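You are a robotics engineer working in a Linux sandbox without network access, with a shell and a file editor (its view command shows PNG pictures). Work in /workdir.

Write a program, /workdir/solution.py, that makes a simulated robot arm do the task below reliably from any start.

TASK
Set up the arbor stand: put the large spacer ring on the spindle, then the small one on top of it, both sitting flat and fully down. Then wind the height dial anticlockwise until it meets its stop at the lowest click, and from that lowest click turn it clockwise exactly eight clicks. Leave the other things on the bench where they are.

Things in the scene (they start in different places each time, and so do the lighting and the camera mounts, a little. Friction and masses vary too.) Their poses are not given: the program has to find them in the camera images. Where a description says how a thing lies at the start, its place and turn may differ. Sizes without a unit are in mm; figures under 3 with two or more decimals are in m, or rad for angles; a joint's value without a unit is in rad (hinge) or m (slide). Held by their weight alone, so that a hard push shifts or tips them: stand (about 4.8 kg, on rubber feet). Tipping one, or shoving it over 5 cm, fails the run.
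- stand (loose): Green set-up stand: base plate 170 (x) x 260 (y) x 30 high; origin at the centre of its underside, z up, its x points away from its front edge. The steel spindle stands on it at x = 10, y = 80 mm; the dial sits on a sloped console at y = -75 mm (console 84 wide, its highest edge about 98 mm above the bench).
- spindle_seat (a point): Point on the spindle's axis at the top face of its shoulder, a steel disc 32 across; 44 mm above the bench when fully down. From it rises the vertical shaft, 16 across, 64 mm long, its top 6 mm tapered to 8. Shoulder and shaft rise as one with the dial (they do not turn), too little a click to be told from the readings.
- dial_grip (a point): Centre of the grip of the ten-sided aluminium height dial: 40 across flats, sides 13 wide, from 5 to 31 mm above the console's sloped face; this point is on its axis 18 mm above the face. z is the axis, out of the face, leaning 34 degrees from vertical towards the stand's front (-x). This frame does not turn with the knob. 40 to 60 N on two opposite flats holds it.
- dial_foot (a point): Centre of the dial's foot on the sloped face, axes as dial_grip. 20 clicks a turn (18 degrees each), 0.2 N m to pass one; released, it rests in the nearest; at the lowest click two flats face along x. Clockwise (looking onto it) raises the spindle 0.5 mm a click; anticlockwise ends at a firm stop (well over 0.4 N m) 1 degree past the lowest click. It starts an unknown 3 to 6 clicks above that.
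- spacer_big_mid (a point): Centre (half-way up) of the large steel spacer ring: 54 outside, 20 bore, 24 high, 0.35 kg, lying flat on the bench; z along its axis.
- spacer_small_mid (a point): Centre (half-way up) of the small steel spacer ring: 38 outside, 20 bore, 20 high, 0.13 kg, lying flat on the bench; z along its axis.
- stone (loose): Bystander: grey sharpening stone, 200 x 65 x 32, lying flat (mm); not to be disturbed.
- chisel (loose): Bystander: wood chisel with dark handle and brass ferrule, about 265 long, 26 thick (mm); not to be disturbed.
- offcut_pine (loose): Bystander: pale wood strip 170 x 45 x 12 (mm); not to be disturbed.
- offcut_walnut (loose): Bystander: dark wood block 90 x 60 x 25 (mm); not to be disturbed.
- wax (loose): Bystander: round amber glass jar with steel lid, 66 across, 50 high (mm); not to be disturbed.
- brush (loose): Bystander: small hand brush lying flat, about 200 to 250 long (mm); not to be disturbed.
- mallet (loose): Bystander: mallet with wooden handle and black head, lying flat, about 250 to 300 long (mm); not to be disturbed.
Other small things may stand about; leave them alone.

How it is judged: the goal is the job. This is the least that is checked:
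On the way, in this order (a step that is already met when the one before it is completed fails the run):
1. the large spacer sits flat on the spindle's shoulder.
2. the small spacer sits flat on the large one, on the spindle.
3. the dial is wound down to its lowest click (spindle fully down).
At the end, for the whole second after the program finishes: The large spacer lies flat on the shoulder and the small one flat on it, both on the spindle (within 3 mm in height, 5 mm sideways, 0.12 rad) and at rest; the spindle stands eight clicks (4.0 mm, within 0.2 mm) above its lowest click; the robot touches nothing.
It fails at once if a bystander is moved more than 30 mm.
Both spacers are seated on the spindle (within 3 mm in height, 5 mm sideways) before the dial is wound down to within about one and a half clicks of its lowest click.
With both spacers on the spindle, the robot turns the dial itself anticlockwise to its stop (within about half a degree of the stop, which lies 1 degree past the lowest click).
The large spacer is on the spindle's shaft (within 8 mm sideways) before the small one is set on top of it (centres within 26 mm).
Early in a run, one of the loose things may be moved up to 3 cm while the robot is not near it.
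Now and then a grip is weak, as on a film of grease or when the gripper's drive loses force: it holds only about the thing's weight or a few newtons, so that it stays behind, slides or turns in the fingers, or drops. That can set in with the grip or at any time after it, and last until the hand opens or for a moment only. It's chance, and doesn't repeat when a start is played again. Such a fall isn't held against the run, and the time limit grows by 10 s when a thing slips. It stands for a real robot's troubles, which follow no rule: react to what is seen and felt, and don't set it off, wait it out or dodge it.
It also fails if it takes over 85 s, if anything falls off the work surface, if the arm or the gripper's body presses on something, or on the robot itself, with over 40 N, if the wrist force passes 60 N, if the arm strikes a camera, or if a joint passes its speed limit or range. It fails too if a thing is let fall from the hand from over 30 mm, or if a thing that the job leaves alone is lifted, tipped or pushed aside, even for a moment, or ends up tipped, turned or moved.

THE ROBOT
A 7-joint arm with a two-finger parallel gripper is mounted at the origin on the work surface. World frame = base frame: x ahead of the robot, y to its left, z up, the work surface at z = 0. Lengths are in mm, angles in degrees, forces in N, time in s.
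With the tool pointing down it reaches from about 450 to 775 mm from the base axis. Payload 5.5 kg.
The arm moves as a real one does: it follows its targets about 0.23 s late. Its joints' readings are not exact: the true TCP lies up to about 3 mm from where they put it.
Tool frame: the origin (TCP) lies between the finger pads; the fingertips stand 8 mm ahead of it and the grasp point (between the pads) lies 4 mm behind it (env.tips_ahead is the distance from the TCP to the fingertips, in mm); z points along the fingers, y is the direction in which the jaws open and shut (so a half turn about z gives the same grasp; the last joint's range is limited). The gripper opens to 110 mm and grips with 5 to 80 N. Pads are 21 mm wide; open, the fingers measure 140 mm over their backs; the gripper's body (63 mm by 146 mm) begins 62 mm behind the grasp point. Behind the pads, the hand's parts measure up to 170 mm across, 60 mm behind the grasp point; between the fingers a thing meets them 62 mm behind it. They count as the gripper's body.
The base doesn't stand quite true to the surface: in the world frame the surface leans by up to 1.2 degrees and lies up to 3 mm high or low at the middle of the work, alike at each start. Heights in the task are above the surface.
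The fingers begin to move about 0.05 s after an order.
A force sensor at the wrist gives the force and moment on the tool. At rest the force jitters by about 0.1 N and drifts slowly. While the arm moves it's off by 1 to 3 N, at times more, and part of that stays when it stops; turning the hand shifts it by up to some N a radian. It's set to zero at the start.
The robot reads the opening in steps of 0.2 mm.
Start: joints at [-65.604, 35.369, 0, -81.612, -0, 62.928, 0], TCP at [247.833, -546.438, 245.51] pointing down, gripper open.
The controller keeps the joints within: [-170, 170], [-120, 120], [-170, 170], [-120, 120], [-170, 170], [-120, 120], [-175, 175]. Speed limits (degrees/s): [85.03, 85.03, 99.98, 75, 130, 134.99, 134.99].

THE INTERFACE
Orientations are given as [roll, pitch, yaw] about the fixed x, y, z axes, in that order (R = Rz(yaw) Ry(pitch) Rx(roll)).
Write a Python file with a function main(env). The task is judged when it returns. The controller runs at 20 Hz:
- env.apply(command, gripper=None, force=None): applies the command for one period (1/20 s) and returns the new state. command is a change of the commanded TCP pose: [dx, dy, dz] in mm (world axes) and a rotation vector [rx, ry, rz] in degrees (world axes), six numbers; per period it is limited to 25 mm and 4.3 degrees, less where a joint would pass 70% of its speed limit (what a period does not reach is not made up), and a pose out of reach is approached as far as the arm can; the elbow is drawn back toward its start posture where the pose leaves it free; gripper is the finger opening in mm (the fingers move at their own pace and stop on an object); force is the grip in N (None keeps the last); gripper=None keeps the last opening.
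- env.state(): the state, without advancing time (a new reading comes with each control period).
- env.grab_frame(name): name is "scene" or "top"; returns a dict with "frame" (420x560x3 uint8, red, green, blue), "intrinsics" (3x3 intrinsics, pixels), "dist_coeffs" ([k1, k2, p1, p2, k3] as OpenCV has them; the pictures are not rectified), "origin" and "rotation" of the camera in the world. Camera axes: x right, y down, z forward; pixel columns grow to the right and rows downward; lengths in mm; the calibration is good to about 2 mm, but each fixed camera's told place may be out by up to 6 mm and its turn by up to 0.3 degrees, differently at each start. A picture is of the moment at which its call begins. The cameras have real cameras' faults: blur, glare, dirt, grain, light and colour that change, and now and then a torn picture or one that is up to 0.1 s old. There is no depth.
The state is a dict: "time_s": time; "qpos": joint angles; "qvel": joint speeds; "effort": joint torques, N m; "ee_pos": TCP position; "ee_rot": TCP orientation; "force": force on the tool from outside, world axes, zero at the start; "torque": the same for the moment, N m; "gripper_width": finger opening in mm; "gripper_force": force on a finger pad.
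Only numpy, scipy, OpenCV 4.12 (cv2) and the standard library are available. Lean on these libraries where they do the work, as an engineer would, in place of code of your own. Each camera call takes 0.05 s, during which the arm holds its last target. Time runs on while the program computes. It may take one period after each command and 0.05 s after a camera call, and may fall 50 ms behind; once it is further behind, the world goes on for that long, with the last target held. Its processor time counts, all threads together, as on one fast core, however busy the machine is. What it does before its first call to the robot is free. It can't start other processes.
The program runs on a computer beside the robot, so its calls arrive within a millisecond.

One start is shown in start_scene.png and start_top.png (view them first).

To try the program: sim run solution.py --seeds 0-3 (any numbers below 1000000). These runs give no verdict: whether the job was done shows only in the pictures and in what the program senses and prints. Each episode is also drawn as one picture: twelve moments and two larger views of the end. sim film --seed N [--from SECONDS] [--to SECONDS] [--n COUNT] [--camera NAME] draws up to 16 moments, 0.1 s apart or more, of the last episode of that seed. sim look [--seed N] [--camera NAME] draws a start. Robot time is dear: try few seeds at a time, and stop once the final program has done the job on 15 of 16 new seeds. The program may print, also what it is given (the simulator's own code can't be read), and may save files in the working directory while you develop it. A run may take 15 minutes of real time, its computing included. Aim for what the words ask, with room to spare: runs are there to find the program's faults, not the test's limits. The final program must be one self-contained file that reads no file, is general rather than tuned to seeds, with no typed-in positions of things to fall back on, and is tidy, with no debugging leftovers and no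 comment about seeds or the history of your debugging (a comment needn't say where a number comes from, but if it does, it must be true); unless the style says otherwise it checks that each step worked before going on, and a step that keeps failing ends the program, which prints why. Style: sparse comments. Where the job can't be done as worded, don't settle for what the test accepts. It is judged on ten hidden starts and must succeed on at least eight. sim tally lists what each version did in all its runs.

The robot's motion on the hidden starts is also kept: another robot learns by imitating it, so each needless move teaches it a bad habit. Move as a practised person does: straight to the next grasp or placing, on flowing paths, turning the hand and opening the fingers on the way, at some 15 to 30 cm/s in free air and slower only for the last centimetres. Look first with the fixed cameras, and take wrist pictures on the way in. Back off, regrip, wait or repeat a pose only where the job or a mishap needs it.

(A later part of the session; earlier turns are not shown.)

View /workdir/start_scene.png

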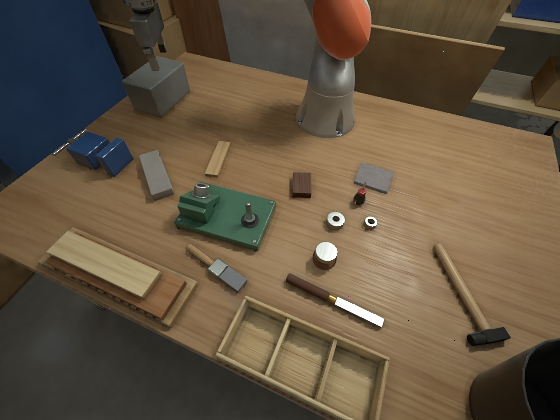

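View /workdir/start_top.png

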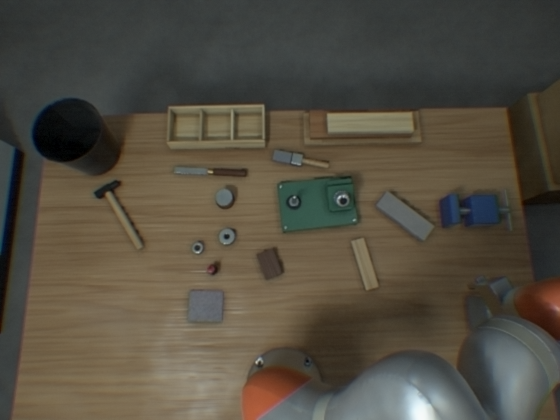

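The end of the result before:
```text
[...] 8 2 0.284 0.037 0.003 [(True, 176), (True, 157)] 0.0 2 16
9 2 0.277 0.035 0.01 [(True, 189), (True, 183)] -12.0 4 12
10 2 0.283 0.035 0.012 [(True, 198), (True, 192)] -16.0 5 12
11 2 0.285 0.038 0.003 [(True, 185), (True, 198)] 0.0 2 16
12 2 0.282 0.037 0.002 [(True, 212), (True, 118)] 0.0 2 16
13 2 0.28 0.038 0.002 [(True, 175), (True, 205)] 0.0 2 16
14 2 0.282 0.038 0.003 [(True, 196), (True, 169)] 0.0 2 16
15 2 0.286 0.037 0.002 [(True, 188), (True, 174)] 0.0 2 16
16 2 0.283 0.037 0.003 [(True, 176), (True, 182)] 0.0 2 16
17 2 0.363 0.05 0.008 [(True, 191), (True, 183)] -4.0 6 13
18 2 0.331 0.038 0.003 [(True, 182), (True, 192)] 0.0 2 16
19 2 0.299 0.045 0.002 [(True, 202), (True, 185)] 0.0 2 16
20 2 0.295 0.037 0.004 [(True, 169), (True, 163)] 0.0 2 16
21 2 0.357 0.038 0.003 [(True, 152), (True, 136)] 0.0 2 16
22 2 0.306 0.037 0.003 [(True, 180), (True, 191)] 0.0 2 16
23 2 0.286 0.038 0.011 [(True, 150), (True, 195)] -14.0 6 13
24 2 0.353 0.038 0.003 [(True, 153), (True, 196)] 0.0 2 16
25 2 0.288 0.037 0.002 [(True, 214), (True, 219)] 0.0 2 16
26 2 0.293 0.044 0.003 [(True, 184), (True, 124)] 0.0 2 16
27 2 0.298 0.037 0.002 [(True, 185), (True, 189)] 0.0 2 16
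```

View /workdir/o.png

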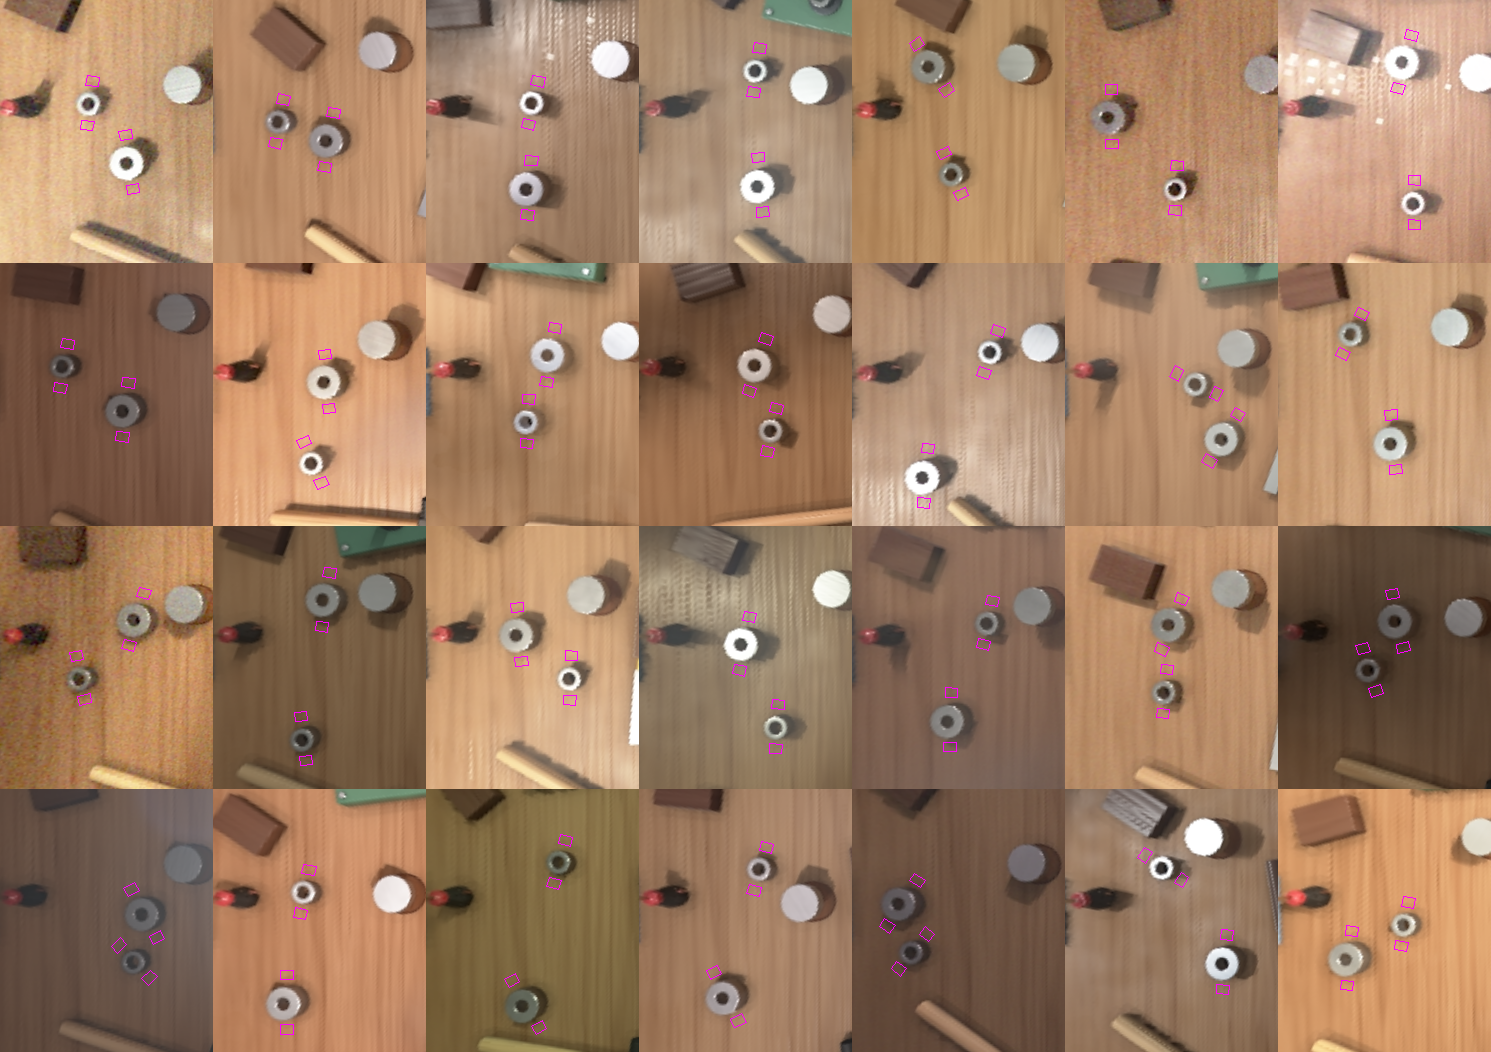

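```bash
cd /workdir; time sim run dev.py --seeds 0
```

```text
seed 0: ran (33.45 s, 0.15 s of it while the program computed)
  peaks (forces smoothed over 0.04 s; joint_speed as a share of its limit): {'wrist_N': 29.7, 'joint_speed': 0.66}
  printed:
    0.25 yaw 172.21 192.21
    2.75 hand [ 599.2  -100.18  189.43] [ 0.5 -2.2] True
    2.75 ring 14.142527 [533.15 319.3   22.79]
    2.75 yaw 162.21 192.21
    3.90 hand [564.14 206.05 159.91] [-0.7 -0.2] True
    3.90 ring 13.562224 [542.86 333.95  22.9 ]
    4.40 hand [538.84 309.24 136.9 ] [-0.1 -0.3] True
    4.40 ring 14.8125105 [543.36 334.12  22.9 ]
    5.75 closed 53.09 22.03 [-3.21 -2.24 12.7 ]
    5.80 hand [543.36 334.17  13.62] [0.3 0. ] False
    5.80 held [  0.4   -0.13 -14.  ] [ 0.21 -0.71  9.29]
    5.90 stand True Stand(centre=array([ 561.21, -187.44]), yaw=np.float64(-12.222180394292593))
    8.50 hand [586.12 -90.96 145.65] [0.4 0. ] True
    8.50 stand True Stand(centre=array([ 561.87, -187.85]), yaw=np.float64(-12.014764244163601))
    10.75 contact [ -0.15   0.07 -63.77] 0.23 [-2.2   2.18 10.23] [-0.17  0.05 -0.  ] 53.09
    10.95 hand [ 587.79 -111.52   57.21] [ 0.2 -0.2] False
    11.35 seated? [-0.  -0.3] 1.9197232
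    11.35 yaw 177.17 197.17
    12.70 hand [510.49 117.53 147.87] [-0.5 -0.2] True
    12.70 ring 4.0219555 [471.61 226.57  18.11]
    13.20 hand [476.52 214.39 134.06] [-0.2 -0.2] True
    13.20 ring 4.7024055 [471.63 226.59  18.11]
    14.55 closed 38.08 22.03 [-2.78 -2.03 12.08]
    14.60 hand [471.62 226.64  12.56] [-0.2 -0.1] False
    14.60 held [  0.05  -0.   -14.  ] [0.06 0.2  5.56]
    14.70 stand True Stand(centre=array([ 562.13, -187.78]), yaw=np.float64(-12.16594662006154))
    small spacer: it slipped from the fingers
    16.05 hand [471.73 226.67  64.59] [0. 0.] True
    16.05 ring 4.1929264 [470.57 226.57  18.11]
    16.05 yaw 177.1 197.1
    16.15 hand [471.67 226.67  66.52] [0. 0.] False
    16.15 ring 4.199995 [470.57 226.57  18.11]
    17.45 closed 36.29 22.04 [-5.15 -2.61 21.19]
    17.50 hand [470.55 226.56  12.78] [0. 0.] False
    17.50 held [  0.12  -0.01 -14.  ] [0.13 0.2  5.33]
    17.60 stand True Stand(centre=array([ 562.18, -187.62]), yaw=np.float64(-12.137693389940114))
    19.90 hand [582.77 -92.26 145.8 ] [0. 0.] True
    19.90 stand True Stand(centre=array([ 562.7 , -187.44]), yaw=np.float64(-11.995311132649556))
    21.85 contact [ -0.07   0.   -39.7 ] 0.3 [-1.54  1.64 10.86] [-0.14  0.07 -0.  ] 36.29
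    22.05 hand [ 588.94 -111.24   81.28] [0. 0.] False
    22.35 seated? [-0.5  1. ] 1.3663583
    22.35 dial plan 0.0 2 16
    23.70 hand [ 518.32 -233.46  129.46] [0.  0.4] True
    25.45 RESYNC [-2.11 -3.61 -0.33]
    26.20 pinch 52.86 0.0 -0.13 0.0
    26.25 pinch 42.11 0.0 0.09 -0.01
    26.30 pinch 40.1 8.0 1.53 -0.01
    26.35 pinch 40.1 8.0 1.73 -0.0
    26.40 pinch 40.1 8.0 1.71 -0.0
    28.15 stop 199.45 198.0 -0.74 39.65
    done: both spacers seated, dial eight clicks above its lowest
    saved run 0
seed 0 drawn, picture: /workdir/pics/film_31_0.png
1 run

real	1m26.583s
user	0m0.038s
sys	0m0.005s
```

View /workdir/pics/film_31_0.png

```bash
cd /workdir; cat > show.py <<'E'
import pickle,sys,numpy as np
from scipy.spatial.transform import Rotation as R
np.set_printoptions(suppress=True,precision=2,linewidth=220,floatmode='fixed')
log,fr=pickle.load(open(f'data/run{sys.argv[1]}.pkl','rb'))
a=list(map(float,sys.argv[2:]))
for t0,t1 in zip(a[::2],a[1::2]):
  for l in log:
    if t0<=l['time_s']<=t1:
        z=R.from_euler('xyz',l['ee_rot'],degrees=True).apply([0,0,1])
        print('%.2f'%l['time_s'],l['ee_pos'],'yaw %.1f'%(l['ee_rot'][2]%360),l['force'],l['torque'],'tz %.2f w %.1f gf %.0f q4 %.1f'%(-l['torque']@z,l['gripper_width'],l['gripper_force'],l['qpos'][3]))
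  print()
E
python3 show.py 0 5.3 6.2 10.4 11.1 14.3 15.5 17.1 18 23.6 31.6
```

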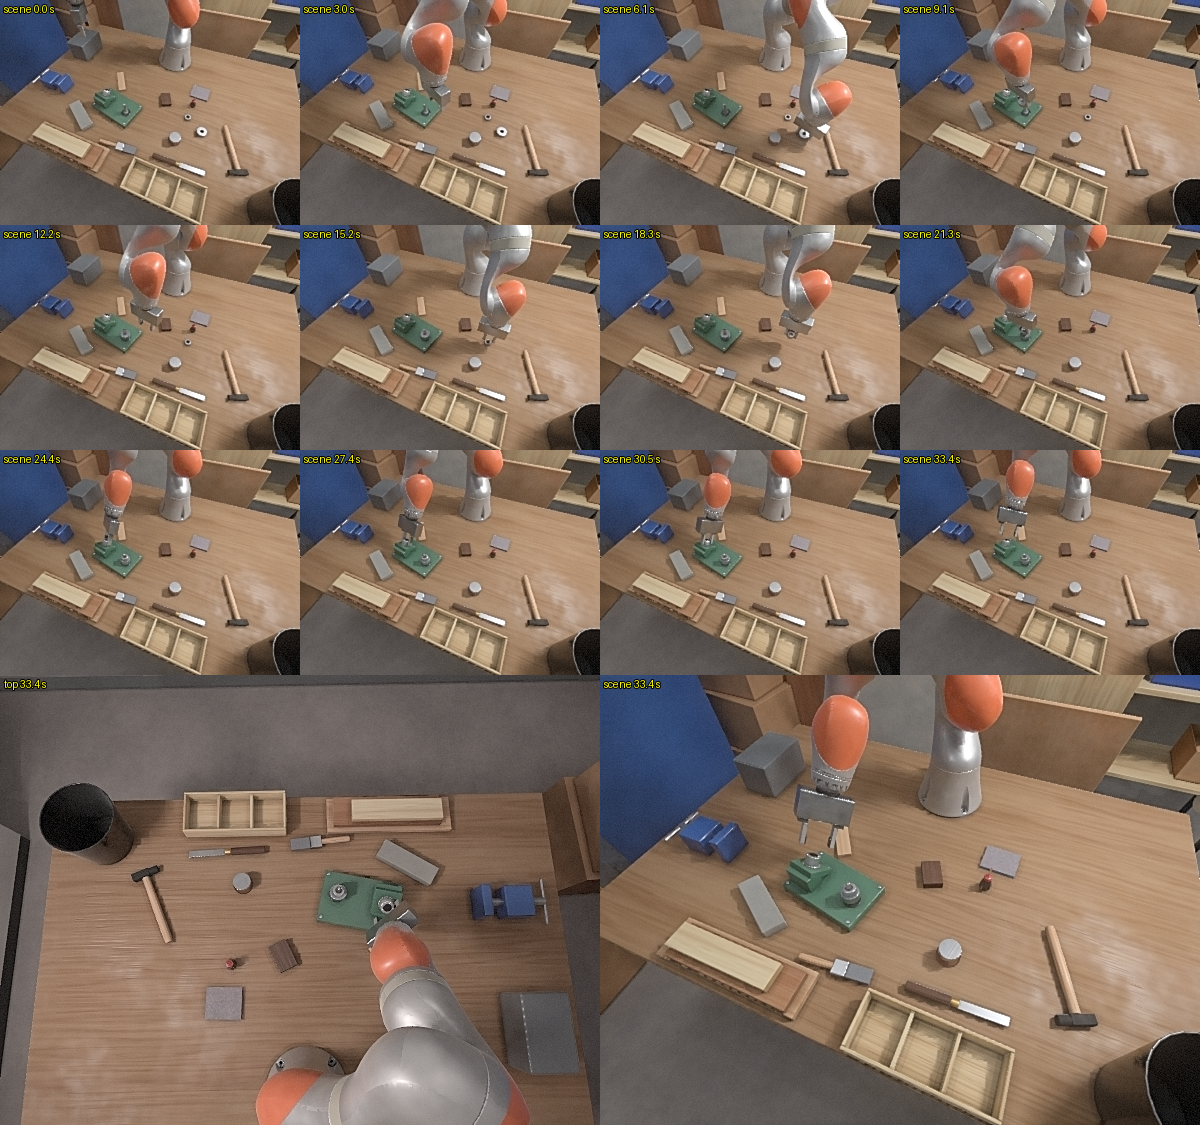

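```text
5.30 [543.35 334.15  26.04] yaw 162.2 [-0.62 -0.43 -0.62] [ 0.01  0.04 -0.01] tz -0.01 w 71.9 gf 0 q4 -77.3
5.35 [543.34 334.11  22.91] yaw 162.2 [-0.96 -0.04  0.00] [ 0.01  0.05 -0.01] tz -0.01 w 71.9 gf 0 q4 -77.2
5.40 [543.33 334.08  20.25] yaw 162.2 [-1.41  0.27 -0.97] [ 0.00  0.04 -0.01] tz -0.01 w 71.9 gf 0 q4 -77.2
5.45 [543.31 334.12  18.13] yaw 162.2 [-1.23 -0.33 -0.21] [ 0.00  0.04 -0.01] tz -0.01 w 71.9 gf 0 q4 -77.1
5.50 [543.27 334.12  16.51] yaw 162.2 [-1.40 -0.46 -0.37] [-0.00  0.05 -0.01] tz -0.01 w 71.9 gf 0 q4 -77.1
5.55 [543.29 334.10  15.35] yaw 162.2 [-1.03 -0.14  0.11] [ 0.00  0.04 -0.01] tz -0.01 w 71.9 gf 0 q4 -77.1
5.60 [543.30 334.09  14.57] yaw 162.2 [-1.18 -0.22 -0.13] [ 0.00  0.04 -0.01] tz -0.01 w 71.9 gf 0 q4 -77.0
5.65 [543.33 334.12  13.99] yaw 162.2 [-1.28 -0.11 -0.00] [-0.00  0.05 -0.01] tz -0.01 w 62.9 gf 0 q4 -77.0
5.70 [543.30 334.11  13.65] yaw 162.2 [-2.80 -1.69  8.71] [-0.40  0.15  0.01] tz 0.01 w 53.1 gf 22 q4 -77.0
5.75 [543.36 334.17  13.62] yaw 162.2 [-4.28 -2.31 13.56] [-0.44  0.65 -0.01] tz -0.01 w 53.1 gf 22 q4 -77.0
5.85 [543.48 334.21  13.56] yaw 162.2 [-5.03 -2.71 17.96] [-0.55  0.80 -0.02] tz -0.02 w 53.1 gf 22 q4 -77.0
5.90 [543.49 334.23  13.55] yaw 162.2 [-5.18 -2.78 18.85] [-0.58  0.82 -0.02] tz -0.02 w 53.1 gf 22 q4 -77.0
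5.95 [543.52 334.22  13.56] yaw 162.2 [-4.75 -2.52 17.14] [-0.53  0.75 -0.02] tz -0.02 w 53.1 gf 22 q4 -77.0
6.00 [543.46 334.23  13.64] yaw 162.2 [-2.80 -1.30  9.36] [-0.30  0.41 -0.01] tz -0.01 w 53.1 gf 22 q4 -77.0
6.05 [543.38 334.19  13.85] yaw 162.2 [-1.12 -0.26 -4.48] [ 0.00  0.05 -0.02] tz -0.02 w 53.1 gf 22 q4 -77.0
6.10 [543.22 334.07  14.67] yaw 162.2 [-1.00  0.10 -4.67] [ 0.01  0.05 -0.01] tz -0.01 w 53.1 gf 22 q4 -77.0
6.15 [543.15 333.98  16.56] yaw 162.2 [-1.22 -0.06 -4.80] [ 0.02  0.04 -0.01] tz -0.01 w 53.1 gf 22 q4 -77.1
6.20 [543.11 333.99  19.73] yaw 162.2 [-1.16 -0.29 -4.94] [ 0.01  0.04 -0.01] tz -0.01 w 53.1 gf 22 q4 -77.2

10.40 [ 587.73 -111.51   63.41] yaw 162.2 [-1.32  0.09 -3.75] [ 0.01  0.03 -0.01] tz -0.01 w 53.1 gf 22 q4 -86.2
10.45 [ 587.75 -111.49   62.09] yaw 162.2 [-1.15  0.18 -4.03] [ 0.01  0.03 -0.01] tz -0.01 w 53.1 gf 22 q4 -86.2
10.50 [ 587.76 -111.49   61.07] yaw 162.2 [-0.94 -0.15 -3.38] [ 0.01  0.04 -0.01] tz -0.01 w 53.1 gf 22 q4 -86.2
10.55 [ 587.75 -111.52   60.17] yaw 162.2 [-0.92 -0.13 -3.42] [ 0.01  0.04 -0.00] tz -0.00 w 53.1 gf 22 q4 -86.2
10.60 [ 587.75 -111.49   59.46] yaw 162.2 [-0.81 -0.21 -3.52] [ 0.00  0.03 -0.01] tz -0.01 w 53.1 gf 22 q4 -86.2
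10.65 [ 587.76 -111.49   58.83] yaw 162.2 [-0.85 -0.33 -3.27] [ 0.00  0.04 -0.01] tz -0.01 w 53.1 gf 22 q4 -86.2
10.70 [ 587.78 -111.49   58.29] yaw 162.2 [-0.68 -0.29 -3.24] [ 0.01  0.03 -0.00] tz -0.00 w 53.1 gf 22 q4 -86.2
10.75 [ 587.76 -111.48   57.77] yaw 162.2 [-3.26  0.33  6.89] [ 0.06  0.40 -0.01] tz -0.01 w 53.1 gf 22 q4 -86.2
10.80 [ 587.94 -111.54   57.58] yaw 162.2 [-4.91  0.41 18.00] [0.09 0.72 0.00] tz 0.00 w 53.1 gf 22 q4 -86.2
10.85 [ 587.93 -111.56   57.23] yaw 162.2 [-1.40 -0.28 -0.49] [-0.00  0.05 -0.01] tz -0.01 w 61.8 gf 0 q4 -86.2
10.90 [ 587.79 -111.52   57.21] yaw 162.2 [-1.02 -0.13 -0.02] [-0.00  0.04 -0.01] tz -0.01 w 68.3 gf 0 q4 -86.2
11.00 [ 587.80 -111.51   57.67] yaw 162.2 [-0.94 -0.12  0.05] [ 0.00  0.04 -0.01] tz -0.01 w 71.5 gf 0 q4 -86.2
11.05 [ 587.78 -111.49   57.86] yaw 162.2 [-0.86 -0.08  0.05] [-0.00  0.04 -0.00] tz -0.00 w 71.9 gf 0 q4 -86.2
11.10 [ 587.76 -111.45   58.08] yaw 162.2 [-1.03 -0.40 -0.31] [-0.00  0.03 -0.01] tz -0.01 w 71.9 gf 0 q4 -86.2

14.30 [471.63 226.58  14.62] yaw 177.2 [-1.30 -0.20 -0.18] [-0.01  0.05 -0.01] tz -0.01 w 56.0 gf 0 q4 -99.9
14.35 [471.57 226.61  13.76] yaw 177.2 [-1.28 -0.43 -0.11] [-0.01  0.04 -0.01] tz -0.01 w 56.0 gf 0 q4 -99.9
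14.40 [471.61 226.64  13.23] yaw 177.2 [-1.16 -0.70 -0.18] [-0.02  0.04 -0.01] tz -0.01 w 56.0 gf 0 q4 -99.9
14.45 [471.58 226.65  12.84] yaw 177.2 [-1.35 -0.46 -0.11] [-0.02  0.05 -0.01] tz -0.01 w 46.8 gf 0 q4 -99.8
14.50 [471.57 226.61  12.60] yaw 177.2 [-2.86 -1.11  8.33] [-0.17  0.36 -0.01] tz -0.01 w 38.1 gf 22 q4 -99.8
14.55 [471.62 226.64  12.56] yaw 177.2 [-4.23 -1.83 13.07] [-0.29  0.61 -0.01] tz -0.01 w 38.1 gf 22 q4 -99.8
14.65 [471.59 226.62  12.48] yaw 177.2 [-5.50 -2.50 17.81] [-0.42  0.85 -0.01] tz -0.01 w 38.1 gf 22 q4 -99.8
14.70 [471.66 226.65  12.40] yaw 177.2 [-2.42 -1.07 -0.10] [-0.04  0.14  0.02] tz 0.02 w 38.1 gf 12 q4 -99.8
14.75 [471.65 226.65  12.30] yaw 177.2 [-1.27 -0.53  0.34] [ 0.02  0.01 -0.01] tz -0.01 w 36.3 gf 6 q4 -99.8
14.80 [471.60 226.62  12.39] yaw 177.2 [-1.28 -0.44 -0.63] [ 0.02  0.04 -0.01] tz -0.01 w 36.3 gf 5 q4 -99.8
14.85 [471.58 226.58  12.86] yaw 177.2 [-1.48 -0.37 -1.01] [ 0.03  0.04 -0.01] tz -0.01 w 36.3 gf 5 q4 -99.9
14.90 [471.52 226.59  13.93] yaw 177.2 [-1.57 -0.58 -1.51] [ 0.03  0.05 -0.01] tz -0.01 w 36.3 gf 5 q4 -99.9
14.95 [471.50 226.58  15.91] yaw 177.2 [-1.54 -0.50 -1.80] [ 0.03  0.05 -0.01] tz -0.01 w 36.3 gf 5 q4 -99.9
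15.00 [471.51 226.52  19.12] yaw 177.2 [-1.68 -0.89 -2.23] [-0.03  0.05 -0.01] tz -0.01 w 36.3 gf 5 q4 -100.0
15.05 [471.54 226.56  23.77] yaw 177.2 [-1.79 -0.89 -1.37] [ 0.00  0.06 -0.01] tz -0.01 w 36.3 gf 5 q4 -100.1
15.10 [471.64 226.64  29.92] yaw 177.2 [-1.67  0.42 -0.64] [-0.00  0.05 -0.01] tz -0.01 w 30.9 gf 0 q4 -100.2
15.15 [471.72 226.67  37.35] yaw 177.2 [-2.47  0.14 -0.39] [-0.03  0.08 -0.01] tz -0.01 w 27.8 gf 0 q4 -100.3
15.20 [472.01 226.73  44.12] yaw 177.2 [-0.97 -0.61  4.18] [-0.01  0.04 -0.01] tz -0.01 w 36.7 gf 0 q4 -100.4
15.25 [472.26 226.85  46.76] yaw 177.2 [-0.96 -0.06  4.35] [ 0.00  0.03 -0.01] tz -0.01 w 49.1 gf 0 q4 -100.4
15.30 [472.22 226.92  45.24] yaw 177.2 [-1.41 -0.43  1.57] [-0.01  0.05 -0.01] tz -0.01 w 53.5 gf 0 q4 -100.4
15.35 [471.98 226.85  41.90] yaw 177.2 [-1.08 -0.79 -0.68] [-0.01  0.05 -0.01] tz -0.01 w 55.1 gf 0 q4 -100.4
15.40 [471.81 226.75  38.73] yaw 177.2 [-1.29 -0.62 -0.46] [-0.01  0.06 -0.01] tz -0.01 w 55.8 gf 0 q4 -100.3
15.45 [471.65 226.69  36.46] yaw 177.2 [-1.05 -0.11 -0.74] [-0.01  0.05 -0.01] tz -0.01 w 56.0 gf 0 q4 -100.3
15.50 [471.56 226.61  35.36] yaw 177.2 [-1.32 -0.58 -1.02] [-0.01  0.05 -0.02] tz -0.02 w 56.0 gf 0 q4 -100.3

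17.10 [470.57 226.61  19.36] yaw 177.1 [-0.90 -0.25  0.08] [-0.01  0.05 -0.02] tz -0.02 w 56.0 gf 0 q4 -100.2
17.15 [470.54 226.60  17.28] yaw 177.1 [-1.51 -0.08  0.05] [-0.01  0.05 -0.01] tz -0.01 w 56.0 gf 0 q4 -100.1
17.20 [470.56 226.59  15.72] yaw 177.1 [-1.13 -0.66 -0.50] [-0.01  0.05 -0.01] tz -0.01 w 56.0 gf 0 q4 -100.1
17.25 [470.52 226.56  14.55] yaw 177.1 [-1.50 -0.51 -0.09] [-0.01  0.05 -0.01] tz -0.01 w 56.0 gf 0 q4 -100.1
17.30 [470.54 226.60  13.74] yaw 177.1 [-1.60 -0.41 -0.25] [-0.02  0.05 -0.01] tz -0.01 w 56.0 gf 0 q4 -100.0
17.35 [470.53 226.56  13.21] yaw 177.1 [-1.30 -0.54 -0.34] [-0.01  0.04 -0.01] tz -0.01 w 46.8 gf 0 q4 -100.0
17.40 [470.53 226.54  12.85] yaw 177.1 [-3.81 -1.84 12.85] [-0.29  0.56 -0.02] tz -0.02 w 36.3 gf 22 q4 -100.0
17.45 [470.55 226.56  12.78] yaw 177.1 [-6.30 -2.82 21.68] [-0.50  1.00 -0.02] tz -0.02 w 36.3 gf 22 q4 -100.0
17.55 [470.65 226.66  12.77] yaw 177.1 [-7.07 -3.22 28.19] [-0.60  1.18 -0.01] tz -0.01 w 36.3 gf 22 q4 -100.0
17.60 [470.70 226.63  12.77] yaw 177.1 [-7.46 -3.51 29.57] [-0.62  1.23 -0.02] tz -0.02 w 36.3 gf 22 q4 -100.0
17.65 [470.69 226.65  12.76] yaw 177.1 [-6.91 -3.22 26.78] [-0.57  1.13 -0.02] tz -0.02 w 36.3 gf 22 q4 -100.0
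17.70 [470.68 226.65  12.85] yaw 177.1 [-4.39 -1.96 14.12] [-0.32  0.64 -0.01] tz -0.01 w 36.3 gf 22 q4 -100.0
17.75 [470.61 226.63  13.08] yaw 177.1 [-1.48 -0.56 -2.13] [-0.01  0.06 -0.01] tz -0.01 w 36.3 gf 22 q4 -100.0
17.80 [470.50 226.56  13.98] yaw 177.1 [-1.23 -0.49 -2.00] [-0.01  0.06 -0.01] tz -0.01 w 36.3 gf 22 q4 -100.1
17.85 [470.42 226.59  15.92] yaw 177.1 [-1.05 -0.01 -2.75] [ 0.00  0.05 -0.01] tz -0.01 w 36.3 gf 22 q4 -100.1
17.90 [470.43 226.51  19.11] yaw 177.1 [-1.11  0.20 -2.93] [-0.01  0.05 -0.01] tz -0.01 w 36.3 gf 22 q4 -100.2
17.95 [470.43 226.53  23.78] yaw 177.1 [-1.50  0.80 -1.99] [-0.01  0.05 -0.01] tz -0.01 w 36.3 gf 22 q4 -100.3
18.00 [470.53 226.57  29.87] yaw 177.1 [-2.06  0.25 -2.98] [-0.01  0.05 -0.01] tz -0.01 w 36.3 gf 22 q4 -100.4

23.60 [ 520.98 -228.23  131.05] yaw 136.2 [-0.51 -0.31  0.06] [ 0.07  0.78 -0.02] tz -0.01 w 66.1 gf 0 q4 -114.6
23.65 [ 518.32 -233.46  129.46] yaw 134.2 [-2.24 -0.58 -0.95] [ 0.08  0.81 -0.03] tz -0.01 w 66.1 gf 0 q4 -115.5
23.75 [ 515.44 -241.46  126.10] yaw 131.3 [-1.61 -0.10 -0.36] [ 0.11  0.83 -0.03] tz -0.01 w 66.1 gf 0 q4 -116.5
23.80 [ 515.02 -244.07  124.54] yaw 130.4 [-0.49  0.25 -0.39] [ 0.12  0.83 -0.01] tz 0.01 w 66.1 gf 0 q4 -116.7
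23.85 [ 515.28 -246.07  122.79] yaw 129.7 [-0.73  0.34  0.34] [ 0.13  0.83 -0.02] tz -0.01 w 66.1 gf 0 q4 -116.8
23.90 [ 515.98 -247.53  120.68] yaw 129.2 [-0.61  0.12 -0.11] [ 0.14  0.83 -0.01] tz -0.00 w 66.1 gf 0 q4 -116.8
23.95 [ 517.14 -248.68  118.31] yaw 128.9 [ 0.13 -0.25 -0.20] [ 0.15  0.82 -0.01] tz 0.00 w 66.1 gf 0 q4 -116.6
24.00 [ 518.52 -249.55  115.76] yaw 128.7 [-0.81 -0.18 -0.14] [ 0.15  0.81 -0.00] tz 0.01 w 66.1 gf 0 q4 -116.4
24.05 [ 520.10 -250.20  113.20] yaw 128.5 [-0.96  0.59 -0.47] [0.16 0.81 0.00] tz 0.00 w 66.1 gf 0 q4 -116.2
24.10 [ 521.66 -250.91  110.61] yaw 128.4 [-0.43  0.46 -0.25] [0.15 0.82 0.00] tz 0.01 w 66.1 gf 0 q4 -115.9
24.15 [ 523.28 -251.41  108.11] yaw 128.4 [-0.54  0.41  0.10] [0.16 0.81 0.00] tz 0.00 w 66.1 gf 0 q4 -115.7
24.20 [ 524.87 -251.87  105.65] yaw 128.3 [-0.29  0.11 -0.05] [ 0.16  0.81 -0.00] tz -0.00 w 66.1 gf 0 q4 -115.4
24.25 [ 526.41 -252.25  103.27] yaw 128.3 [0.26 0.24 0.01] [0.16 0.80 0.00] tz 0.01 w 66.1 gf 0 q4 -115.2
24.30 [ 527.92 -252.61  100.84] yaw 128.3 [-0.11  0.09 -0.27] [ 0.16  0.81 -0.00] tz -0.00 w 66.1 gf 0 q4 -114.9
24.35 [ 529.45 -252.99   98.54] yaw 128.3 [-0.46 -0.07  0.45] [0.16 0.81 0.01] tz 0.01 w 66.1 gf 0 q4 -114.6
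24.40 [ 530.93 -253.31   96.23] yaw 128.3 [-0.43  0.15 -0.24] [ 0.16  0.81 -0.01] tz -0.00 w 66.1 gf 0 q4 -114.4
24.45 [ 532.35 -253.67   94.01] yaw 128.3 [-0.89 -0.29  0.02] [ 0.16  0.82 -0.00] tz 0.00 w 66.1 gf 0 q4 -114.1
24.50 [ 533.68 -253.97   91.91] yaw 128.2 [-0.45 -0.37 -0.40] [0.17 0.82 0.01] tz 0.00 w 66.1 gf 0 q4 -113.8
24.55 [ 534.95 -254.25   90.08] yaw 128.2 [-0.12  0.08 -0.16] [0.17 0.81 0.01] tz 0.00 w 66.1 gf 0 q4 -113.6
24.60 [ 535.95 -254.44   88.40] yaw 128.2 [-0.16  0.17  0.04] [0.17 0.81 0.01] tz 0.00 w 66.1 gf 0 q4 -113.4
24.65 [ 536.79 -254.64   87.08] yaw 128.2 [-0.56  0.24 -0.28] [0.16 0.82 0.00] tz 0.00 w 66.1 gf 0 q4 -113.3
24.70 [ 537.47 -254.78   86.11] yaw 128.2 [-0.59  0.17 -0.39] [ 0.16  0.82 -0.00] tz 0.00 w 66.1 gf 0 q4 -113.2
24.75 [ 537.90 -254.92   85.34] yaw 128.2 [-0.66 -0.02 -0.49] [0.16 0.82 0.00] tz 0.00 w 66.1 gf 0 q4 -113.1
24.80 [ 538.24 -254.97   84.82] yaw 128.2 [-0.63  0.33 -0.18] [0.17 0.81 0.00] tz 0.00 w 66.1 gf 0 q4 -113.0
24.85 [ 538.47 -255.03   84.46] yaw 128.2 [-0.34  0.15 -0.36] [0.16 0.82 0.01] tz 0.01 w 66.1 gf 0 q4 -113.0
24.90 [ 538.65 -255.02   84.23] yaw 128.3 [-0.48  0.22 -0.24] [ 0.17  0.82 -0.00] tz -0.00 w 66.1 gf 0 q4 -112.9
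24.95 [ 538.69 -255.08   84.05] yaw 128.2 [-0.40  0.15 -0.25] [0.16 0.82 0.00] tz 0.00 w 66.1 gf 0 q4 -112.9
25.00 [ 538.79 -255.10   83.95] yaw 128.2 [-0.55  0.09 -0.27] [ 0.16  0.82 -0.00] tz 0.00 w 66.1 gf 0 q4 -112.9
25.05 [ 538.85 -255.15   83.91] yaw 128.2 [-0.36  0.10 -0.21] [ 0.16  0.81 -0.00] tz 0.00 w 66.1 gf 0 q4 -112.9
25.10 [ 538.88 -255.13   83.85] yaw 128.2 [-0.55  0.07 -0.13] [0.16 0.82 0.00] tz 0.00 w 66.1 gf 0 q4 -112.9
25.15 [ 538.92 -255.13   83.82] yaw 128.2 [-0.48  0.08 -0.20] [0.16 0.81 0.01] tz 0.01 w 66.1 gf 0 q4 -112.9
25.20 [ 538.90 -255.12   83.78] yaw 128.2 [-0.44  0.14 -0.09] [0.16 0.82 0.00] tz 0.00 w 66.1 gf 0 q4 -112.9
25.25 [ 538.91 -255.10   83.77] yaw 128.2 [-0.38  0.03 -0.18] [0.17 0.82 0.00] tz 0.00 w 66.1 gf 0 q4 -112.9
25.30 [ 538.94 -255.09   83.77] yaw 128.2 [-0.41  0.10 -0.16] [0.16 0.82 0.00] tz 0.00 w 66.1 gf 0 q4 -112.9
25.35 [ 538.91 -255.08   83.71] yaw 128.2 [-0.60  0.10 -0.16] [0.16 0.82 0.00] tz 0.00 w 66.1 gf 0 q4 -112.9
25.40 [ 538.96 -255.10   83.78] yaw 128.2 [-0.44  0.09 -0.20] [0.17 0.82 0.00] tz -0.00 w 66.1 gf 0 q4 -112.9
25.45 [ 538.99 -255.10   83.80] yaw 128.2 [-0.44  0.11 -0.17] [0.16 0.82 0.01] tz 0.01 w 66.1 gf 0 q4 -112.9
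25.50 [ 538.95 -255.14   83.76] yaw 128.2 [-0.39  0.26 -0.18] [0.17 0.81 0.00] tz -0.00 w 66.1 gf 0 q4 -112.9
25.55 [ 538.83 -255.42   83.77] yaw 128.1 [ 0.37  0.41 -0.12] [0.19 0.78 0.03] tz 0.00 w 66.1 gf 0 q4 -112.9
25.60 [ 538.46 -256.03   83.71] yaw 127.9 [-0.04 -0.27 -0.41] [0.17 0.82 0.01] tz 0.01 w 66.1 gf 0 q4 -113.0
25.65 [ 537.97 -256.79   83.57] yaw 127.6 [-0.51  0.04 -0.26] [ 0.16  0.82 -0.00] tz 0.00 w 66.1 gf 0 q4 -113.1
25.70 [ 537.62 -257.33   83.50] yaw 127.3 [-0.76 -0.15  0.01] [ 0.16  0.83 -0.00] tz 0.00 w 66.1 gf 0 q4 -113.2
25.75 [ 537.37 -257.80   83.47] yaw 127.2 [-0.65  0.14  0.30] [ 0.16  0.83 -0.00] tz 0.01 w 66.1 gf 0 q4 -113.3
25.80 [ 537.15 -258.10   83.43] yaw 127.0 [-0.62  0.02 -0.21] [ 0.17  0.83 -0.00] tz -0.00 w 66.1 gf 0 q4 -113.3
25.85 [ 537.04 -258.34   83.42] yaw 127.0 [-0.31 -0.03 -0.06] [0.16 0.83 0.00] tz 0.01 w 66.1 gf 0 q4 -113.4
25.90 [ 536.95 -258.43   83.40] yaw 126.9 [-0.38  0.22 -0.15] [0.17 0.83 0.00] tz 0.00 w 66.1 gf 0 q4 -113.4
25.95 [ 536.95 -258.54   83.43] yaw 126.8 [-0.29  0.21  0.06] [0.17 0.83 0.00] tz 0.01 w 66.1 gf 0 q4 -113.4
26.00 [ 536.91 -258.61   83.44] yaw 126.8 [-0.31  0.14 -0.06] [0.17 0.83 0.00] tz 0.00 w 66.1 gf 0 q4 -113.4
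26.05 [ 536.86 -258.62   83.41] yaw 126.8 [-0.36  0.12  0.06] [0.17 0.83 0.00] tz 0.01 w 66.1 gf 0 q4 -113.4
26.10 [ 536.85 -258.67   83.41] yaw 126.8 [-0.30  0.09  0.15] [0.17 0.82 0.00] tz 0.00 w 66.1 gf 0 q4 -113.4
26.15 [ 536.84 -258.70   83.43] yaw 126.8 [-0.29  0.06  0.00] [0.17 0.82 0.01] tz 0.00 w 57.8 gf 0 q4 -113.4
26.20 [ 536.84 -258.69   83.40] yaw 126.8 [-0.43  0.07 -0.04] [0.17 0.82 0.00] tz 0.01 w 52.9 gf 0 q4 -113.4
26.25 [ 536.83 -258.72   83.40] yaw 126.8 [-0.24  0.16  0.06] [0.18 0.83 0.00] tz -0.00 w 42.1 gf 0 q4 -113.4
26.30 [ 536.92 -258.61   83.47] yaw 126.8 [-0.06  1.47  1.35] [0.33 0.64 0.12] tz -0.00 w 40.1 gf 8 q4 -113.4
26.35 [ 536.92 -258.59   83.46] yaw 126.8 [0.16 1.49 1.47] [0.40 0.57 0.18] tz 0.00 w 40.1 gf 8 q4 -113.4
26.40 [ 536.94 -258.62   83.49] yaw 126.8 [0.13 1.52 1.43] [0.39 0.56 0.18] tz 0.00 w 40.1 gf 8 q4 -113.4
26.45 [ 536.92 -258.59   83.47] yaw 126.8 [1.15 1.78 0.51] [0.45 0.51 0.22] tz 0.00 w 39.6 gf 50 q4 -113.4
26.50 [ 536.94 -258.58   83.48] yaw 126.8 [1.20 2.27 0.92] [0.51 0.46 0.29] tz 0.01 w 39.6 gf 50 q4 -113.4
26.55 [ 536.94 -258.54   83.46] yaw 126.8 [1.34 2.14 0.55] [0.51 0.47 0.28] tz 0.01 w 39.6 gf 50 q4 -113.4
26.60 [ 536.95 -258.54   83.47] yaw 126.8 [1.29 2.19 0.59] [0.52 0.46 0.27] tz -0.00 w 39.6 gf 50 q4 -113.4
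26.65 [ 536.95 -258.54   83.47] yaw 126.8 [1.39 2.29 0.62] [0.53 0.46 0.26] tz -0.02 w 39.6 gf 50 q4 -113.4
26.70 [ 536.95 -258.59   83.49] yaw 126.9 [1.26 2.36 0.50] [0.53 0.46 0.25] tz -0.03 w 39.6 gf 50 q4 -113.4
26.75 [ 536.90 -258.60   83.44] yaw 127.2 [0.74 1.19 0.19] [0.42 0.57 0.14] tz -0.05 w 39.6 gf 50 q4 -113.4
26.80 [ 536.95 -258.58   83.47] yaw 127.8 [0.50 1.25 0.22] [0.43 0.55 0.10] tz -0.09 w 39.6 gf 50 q4 -113.4
26.85 [ 536.90 -258.62   83.44] yaw 128.7 [-0.34  1.12 -0.12] [0.39 0.61 0.03] tz -0.12 w 39.6 gf 50 q4 -113.4
26.90 [ 536.92 -258.62   83.44] yaw 130.0 [ 0.02  1.15 -0.47] [ 0.41  0.61 -0.03] tz -0.18 w 39.6 gf 50 q4 -113.4
26.95 [ 536.89 -258.70   83.45] yaw 131.8 [-0.17  0.68 -0.52] [ 0.31  0.73 -0.11] tz -0.18 w 39.6 gf 50 q4 -113.4
27.00 [ 536.88 -258.69   83.44] yaw 134.0 [-1.24 -0.19 -0.23] [ 0.17  0.88 -0.15] tz -0.11 w 39.6 gf 50 q4 -113.4
27.05 [ 536.80 -258.75   83.37] yaw 136.6 [-1.40 -0.92 -0.56] [ 0.01  1.04 -0.17] tz -0.02 w 39.6 gf 50 q4 -113.4
27.10 [ 536.80 -258.82   83.41] yaw 139.4 [-0.81 -1.00 -1.06] [-0.13  1.17 -0.20] tz 0.04 w 39.6 gf 50 q4 -113.4
27.15 [ 536.76 -258.84   83.37] yaw 142.4 [-1.42 -1.79 -0.99] [-0.11  1.14 -0.22] tz 0.01 w 39.6 gf 50 q4 -113.4
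27.20 [ 536.76 -258.87   83.36] yaw 145.6 [-2.70 -2.40 -1.28] [-0.17  1.15 -0.43] tz -0.13 w 39.6 gf 50 q4 -113.4
27.25 [ 536.74 -258.88   83.36] yaw 148.9 [-2.08 -3.33 -2.61] [-0.27  1.16 -0.62] tz -0.23 w 39.6 gf 50 q4 -113.4
27.30 [ 536.74 -258.97   83.36] yaw 152.3 [-1.83 -3.90 -3.63] [-0.48  1.30 -0.74] tz -0.20 w 39.6 gf 50 q4 -113.4
27.35 [ 536.72 -259.07   83.38] yaw 155.7 [-2.59 -3.98 -3.29] [-0.71  1.42 -0.76] tz -0.08 w 39.6 gf 50 q4 -113.4
27.40 [ 536.69 -259.10   83.35] yaw 159.3 [-2.93 -5.27 -2.50] [-0.88  1.49 -0.78] tz 0.01 w 39.6 gf 50 q4 -113.4
27.45 [ 536.63 -259.14   83.32] yaw 162.8 [-2.45 -5.53 -2.31] [-0.80  1.44 -0.69] tz 0.03 w 39.6 gf 50 q4 -113.4
27.50 [ 536.61 -259.23   83.33] yaw 166.4 [-2.41 -5.80 -2.36] [-0.95  1.38 -0.98] tz -0.13 w 39.6 gf 50 q4 -113.4
27.55 [ 536.66 -259.34   83.37] yaw 169.9 [-2.22 -6.68 -4.11] [-1.08  1.31 -1.18] tz -0.24 w 39.6 gf 50 q4 -113.4
27.60 [ 536.67 -259.40   83.39] yaw 173.2 [-2.65 -7.56 -3.44] [-1.24  1.35 -1.29] tz -0.24 w 39.6 gf 50 q4 -113.4
27.65 [ 536.63 -259.41   83.35] yaw 176.3 [-2.82 -8.69 -3.44] [-1.46  1.41 -1.25] tz -0.07 w 39.6 gf 50 q4 -113.4
27.70 [ 536.62 -259.50   83.35] yaw 179.1 [-2.47 -8.97 -4.10] [-1.57  1.40 -1.26] tz -0.02 w 39.6 gf 50 q4 -113.4
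27.75 [ 536.60 -259.53   83.34] yaw 181.4 [-2.84 -9.28 -2.99] [-1.65  1.41 -1.22] tz 0.05 w 39.6 gf 50 q4 -113.4
27.80 [ 536.59 -259.60   83.37] yaw 183.4 [-2.18 -8.99 -3.15] [-1.68  1.37 -1.21] tz 0.08 w 39.6 gf 50 q4 -113.4
27.85 [ 536.61 -259.56   83.35] yaw 185.0 [-2.86 -9.53 -2.83] [-1.67  1.28 -1.24] tz 0.04 w 39.6 gf 50 q4 -113.4
27.90 [ 536.61 -259.66   83.37] yaw 186.4 [-1.84 -9.64 -2.96] [-1.61  1.20 -1.25] tz -0.01 w 39.6 gf 50 q4 -113.4
27.95 [ 536.63 -259.66   83.35] yaw 187.5 [-2.38 -9.38 -2.35] [-1.59  1.14 -1.27] tz -0.06 w 39.6 gf 50 q4 -113.4
28.00 [ 536.64 -259.71   83.36] yaw 188.5 [-2.40 -8.91 -1.76] [-1.56  1.10 -1.27] tz -0.07 w 39.6 gf 50 q4 -113.4
28.05 [ 536.66 -259.73   83.38] yaw 189.5 [-2.46 -8.57 -1.13] [-1.51  1.05 -1.25] tz -0.09 w 39.6 gf 50 q4 -113.4
28.10 [ 536.62 -259.76   83.34] yaw 190.3 [-2.24 -8.29 -1.02] [-1.38  0.97 -1.35] tz -0.25 w 39.6 gf 50 q4 -113.4
28.15 [ 536.64 -259.78   83.35] yaw 191.1 [-2.12 -7.48 -1.19] [-1.03  0.84 -1.69] tz -0.74 w 39.6 gf 50 q4 -113.4
28.20 [ 536.63 -259.80   83.34] yaw 191.8 [-2.67 -7.01 -0.37] [-0.70  0.71 -2.00] tz -1.19 w 39.6 gf 50 q4 -113.4
28.25 [ 536.66 -259.84   83.37] yaw 192.2 [-2.20 -5.68 -0.33] [-0.32  0.62 -2.01] tz -1.42 w 39.6 gf 50 q4 -113.4
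28.30 [ 536.65 -259.96   83.39] yaw 192.1 [-2.01 -3.91  0.21] [-0.11  0.57 -1.79] tz -1.35 w 39.6 gf 50 q4 -113.4
28.35 [ 536.61 -259.92   83.35] yaw 191.8 [-1.95 -3.13  0.13] [-0.04  0.59 -1.54] tz -1.19 w 39.6 gf 50 q4 -113.4
28.40 [ 536.65 -259.90   83.38] yaw 191.5 [-1.91 -2.43  0.40] [-0.02  0.63 -1.27] tz -0.96 w 39.6 gf 50 q4 -113.4
28.45 [ 536.63 -259.94   83.37] yaw 191.0 [-2.14 -1.92  0.06] [-0.10  0.70 -0.93] tz -0.63 w 39.6 gf 50 q4 -113.4
28.50 [ 536.62 -259.93   83.37] yaw 190.2 [-2.34 -1.75  0.01] [-0.30  0.81 -0.47] tz -0.13 w 39.6 gf 50 q4 -113.4
28.55 [ 536.56 -259.93   83.33] yaw 189.0 [-2.42 -1.21 -0.26] [-0.31  0.92 -0.24] tz 0.08 w 39.6 gf 50 q4 -113.4
28.60 [ 536.56 -259.88   83.30] yaw 187.3 [-2.41 -0.23 -0.36] [-0.19  0.98 -0.09] tz 0.15 w 39.6 gf 50 q4 -113.4
28.65 [ 536.54 -259.87   83.29] yaw 185.2 [-2.25  0.58  0.61] [-0.15  1.04  0.02] tz 0.21 w 39.6 gf 50 q4 -113.4
28.70 [ 536.51 -259.84   83.27] yaw 182.6 [-2.42  1.36  1.45] [-0.03  1.06  0.12] tz 0.24 w 39.6 gf 50 q4 -113.4
28.75 [ 536.57 -259.76   83.28] yaw 179.6 [-3.80  2.08  1.74] [0.15 0.97 0.12] tz 0.13 w 39.6 gf 50 q4 -113.4
28.80 [ 536.54 -259.73   83.25] yaw 176.3 [-3.13  2.94  2.18] [0.38 0.94 0.16] tz 0.04 w 39.6 gf 50 q4 -113.4
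28.85 [ 536.56 -259.72   83.27] yaw 172.8 [-3.48  3.77  2.25] [0.60 0.86 0.24] tz -0.03 w 39.6 gf 50 q4 -113.4
28.90 [ 536.58 -259.59   83.25] yaw 169.2 [-3.20  4.92  2.56] [0.74 0.91 0.49] tz 0.11 w 39.6 gf 50 q4 -113.4
28.95 [ 536.55 -259.56   83.24] yaw 165.5 [-2.94  6.44  3.09] [0.76 0.96 0.65] tz 0.23 w 39.6 gf 50 q4 -113.4
29.00 [ 536.56 -259.49   83.25] yaw 161.8 [-1.80  6.38  3.60] [0.80 0.95 0.74] tz 0.29 w 39.6 gf 50 q4 -113.4
29.05 [ 536.62 -259.41   83.28] yaw 158.0 [-1.68  7.42  3.11] [1.02 0.77 0.71] tz 0.12 w 39.6 gf 50 q4 -113.4
29.10 [ 536.62 -259.33   83.27] yaw 154.2 [-0.67  8.36  3.33] [1.20 0.63 0.75] tz 0.03 w 39.6 gf 50 q4 -113.4
29.15 [ 536.62 -259.30   83.28] yaw 150.4 [0.07 8.31 2.90] [1.55 0.44 0.95] tz -0.01 w 39.6 gf 50 q4 -113.4
29.20 [ 536.65 -259.19   83.30] yaw 146.7 [-0.22  7.60  2.68] [1.39 0.51 1.04] tz 0.16 w 39.6 gf 50 q4 -113.4
29.25 [ 536.67 -259.13   83.32] yaw 143.0 [0.32 8.23 2.19] [1.27 0.51 1.09] tz 0.27 w 39.6 gf 50 q4 -113.4
29.30 [ 536.71 -259.07   83.33] yaw 139.3 [1.01 8.70 2.79] [1.40 0.32 1.13] tz 0.21 w 39.6 gf 50 q4 -113.4
29.35 [ 536.75 -259.04   83.39] yaw 135.8 [2.47 9.65 2.76] [1.55 0.13 1.10] tz 0.08 w 39.6 gf 50 q4 -113.4
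29.40 [ 536.80 -258.92   83.42] yaw 132.3 [2.61 9.49 2.55] [ 1.68 -0.05  1.13] tz 0.01 w 39.6 gf 50 q4 -113.4
29.45 [ 536.84 -258.84   83.45] yaw 128.8 [4.04 9.89 2.10] [ 1.77 -0.14  1.27] tz 0.07 w 39.6 gf 50 q4 -113.4
29.50 [ 536.84 -258.79   83.42] yaw 125.4 [ 4.01 10.68  1.78] [ 1.63 -0.10  1.34] tz 0.21 w 39.6 gf 50 q4 -113.4
29.55 [ 536.90 -258.76   83.50] yaw 122.1 [ 5.45 10.38  0.65] [ 1.57 -0.11  1.40] tz 0.29 w 39.6 gf 50 q4 -113.4
29.60 [ 536.93 -258.69   83.50] yaw 118.9 [ 5.78 10.51  0.49] [ 1.68 -0.39  1.36] tz 0.16 w 39.6 gf 50 q4 -113.4
29.65 [ 537.01 -258.63   83.54] yaw 115.7 [ 7.14 10.39  0.76] [ 1.77 -0.62  1.33] tz 0.06 w 39.6 gf 50 q4 -113.4
29.70 [ 537.05 -258.60   83.60] yaw 112.6 [ 8.26 10.01  1.11] [ 1.83 -0.82  1.33] tz 0.00 w 39.6 gf 50 q4 -113.4
29.75 [ 537.13 -258.56   83.65] yaw 109.6 [ 7.71 10.72  2.60] [ 1.76 -0.80  1.43] tz 0.13 w 39.6 gf 50 q4 -113.4
29.80 [ 537.18 -258.52   83.66] yaw 106.6 [ 8.15 10.18  2.38] [ 1.63 -0.77  1.49] tz 0.25 w 39.6 gf 50 q4 -113.4
29.85 [ 537.20 -258.50   83.68] yaw 103.7 [9.42 9.99 2.24] [ 1.58 -0.92  1.49] tz 0.26 w 39.6 gf 50 q4 -113.4
29.90 [ 537.30 -258.48   83.76] yaw 100.8 [9.99 9.65 2.36] [ 1.63 -1.21  1.40] tz 0.12 w 39.6 gf 50 q4 -113.4
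29.95 [ 537.38 -258.42   83.80] yaw 98.0 [9.86 9.80 3.31] [ 1.65 -1.39  1.34] tz 0.05 w 39.6 gf 50 q4 -113.4
30.00 [ 537.46 -258.40   83.84] yaw 95.2 [9.84 9.17 3.53] [ 1.65 -1.47  1.34] tz 0.04 w 39.6 gf 50 q4 -113.4
30.05 [ 537.49 -258.40   83.85] yaw 92.4 [10.02  8.35  4.74] [ 1.49 -1.39  1.40] tz 0.18 w 39.6 gf 50 q4 -113.4
30.10 [ 537.56 -258.34   83.90] yaw 89.6 [9.25 7.23 6.23] [ 1.31 -1.38  1.39] tz 0.27 w 39.6 gf 50 q4 -113.4
30.15 [ 537.60 -258.37   83.93] yaw 86.9 [10.04  7.52  6.46] [ 1.33 -1.67  1.33] tz 0.18 w 39.6 gf 50 q4 -113.4
30.20 [ 537.74 -258.35   84.01] yaw 84.2 [10.83  6.77  6.91] [ 1.32 -1.85  1.22] tz 0.07 w 39.6 gf 50 q4 -113.4
30.25 [ 537.80 -258.34   84.05] yaw 81.5 [11.17  7.25  6.40] [ 1.28 -2.00  1.13] tz 0.01 w 39.6 gf 50 q4 -113.4
30.30 [ 537.88 -258.37   84.13] yaw 78.9 [11.55  6.32  6.68] [ 1.20 -1.88  1.17] tz 0.10 w 39.6 gf 50 q4 -113.3
30.35 [ 537.93 -258.36   84.16] yaw 76.2 [11.25  5.81  6.03] [ 1.03 -1.78  1.21] tz 0.23 w 39.6 gf 50 q4 -113.3
30.40 [ 537.94 -258.39   84.17] yaw 73.5 [12.18  5.00  6.80] [ 0.91 -1.83  1.18] tz 0.27 w 39.6 gf 50 q4 -113.3
30.45 [ 538.08 -258.37   84.28] yaw 70.8 [12.00  4.48  6.78] [ 0.87 -2.08  1.01] tz 0.12 w 39.6 gf 50 q4 -113.3
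30.50 [ 538.16 -258.39   84.33] yaw 68.1 [12.30  4.33  7.44] [ 0.81 -2.22  0.90] tz 0.04 w 39.6 gf 50 q4 -113.3
30.55 [ 538.22 -258.45   84.37] yaw 65.4 [12.33  3.30  7.43] [ 0.85 -2.28  0.87] tz -0.01 w 39.6 gf 50 q4 -113.3
30.60 [ 538.25 -258.49   84.41] yaw 62.6 [11.73  2.52  7.78] [ 0.63 -2.07  0.89] tz 0.15 w 39.6 gf 50 q4 -113.3
30.65 [ 538.30 -258.51   84.46] yaw 60.0 [11.29  1.94  7.41] [ 0.47 -2.00  0.88] tz 0.24 w 39.6 gf 50 q4 -113.3
30.70 [ 538.34 -258.57   84.48] yaw 57.4 [11.51  1.99  7.65] [ 0.35 -2.05  0.81] tz 0.24 w 39.6 gf 50 q4 -113.3
30.75 [ 538.41 -258.63   84.54] yaw 55.1 [11.13  1.72  7.62] [ 0.31 -2.15  0.67] tz 0.13 w 39.6 gf 50 q4 -113.3
30.80 [ 538.48 -258.65   84.59] yaw 53.0 [11.88  0.99  7.70] [ 0.28 -2.23  0.53] tz 0.02 w 39.6 gf 50 q4 -113.3
30.85 [ 538.53 -258.65   84.62] yaw 51.3 [11.92  0.90  7.58] [ 0.25 -2.20  0.47] tz -0.01 w 39.6 gf 50 q4 -113.3
30.90 [ 538.60 -258.55   84.64] yaw 50.1 [11.98  0.63  7.16] [ 0.35 -2.20  0.51] tz -0.03 w 39.6 gf 50 q4 -113.3
30.95 [ 538.59 -258.64   84.64] yaw 49.1 [10.76 -0.08  7.19] [ 0.26 -1.96  0.42] tz -0.02 w 39.6 gf 50 q4 -113.3
31.00 [ 538.61 -258.63   84.64] yaw 48.4 [10.32 -0.07  6.46] [ 0.24 -1.84  0.40] tz -0.02 w 39.6 gf 50 q4 -113.3
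31.05 [ 538.62 -258.65   84.66] yaw 47.9 [ 9.85 -0.23  5.91] [ 0.22 -1.71  0.38] tz -0.01 w 39.6 gf 50 q4 -113.3
31.10 [ 538.67 -258.65   84.68] yaw 47.6 [ 9.17 -0.48  6.08] [ 0.22 -1.58  0.36] tz -0.01 w 39.6 gf 50 q4 -113.2
31.15 [ 538.31 -258.58   84.41] yaw 47.4 [ 0.41 -0.98  0.40] [ 0.15  0.82 -0.02] tz -0.00 w 48.8 gf 0 q4 -113.3
31.20 [ 538.13 -258.55   84.24] yaw 47.2 [ 0.94 -0.93  0.68] [ 0.14  0.78 -0.02] tz -0.00 w 59.8 gf 0 q4 -113.3
31.25 [ 538.13 -258.56   84.23] yaw 47.1 [ 1.13 -0.92  0.45] [ 0.14  0.78 -0.02] tz -0.00 w 63.8 gf 0 q4 -113.3
31.30 [ 538.14 -258.57   84.25] yaw 47.1 [ 1.03 -0.84  0.70] [ 0.14  0.77 -0.02] tz -0.01 w 65.2 gf 0 q4 -113.3
31.35 [ 538.12 -258.54   84.34] yaw 47.0 [ 1.12 -1.02  0.57] [ 0.14  0.77 -0.02] tz -0.00 w 65.6 gf 0 q4 -113.3
31.40 [ 537.98 -258.48   84.56] yaw 47.0 [ 1.11 -1.11  0.45] [ 0.14  0.78 -0.02] tz 0.00 w 65.9 gf 0 q4 -113.3
31.45 [ 537.60 -258.39   85.14] yaw 47.0 [ 1.13 -1.15  0.42] [ 0.14  0.77 -0.02] tz 0.00 w 66.1 gf 0 q4 -113.4
31.50 [ 536.82 -258.20   86.25] yaw 47.0 [ 1.04 -0.86  0.28] [ 0.14  0.77 -0.02] tz 0.00 w 66.1 gf 0 q4 -113.5
31.55 [ 535.58 -258.01   88.17] yaw 46.9 [ 1.53 -1.12  0.23] [ 0.13  0.79 -0.01] tz 0.01 w 66.1 gf 0 q4 -113.7
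31.60 [ 533.88 -257.54   91.02] yaw 47.0 [ 1.38 -1.42  0.01] [ 0.15  0.78 -0.01] tz -0.00 w 66.1 gf 0 q4 -114.1
```

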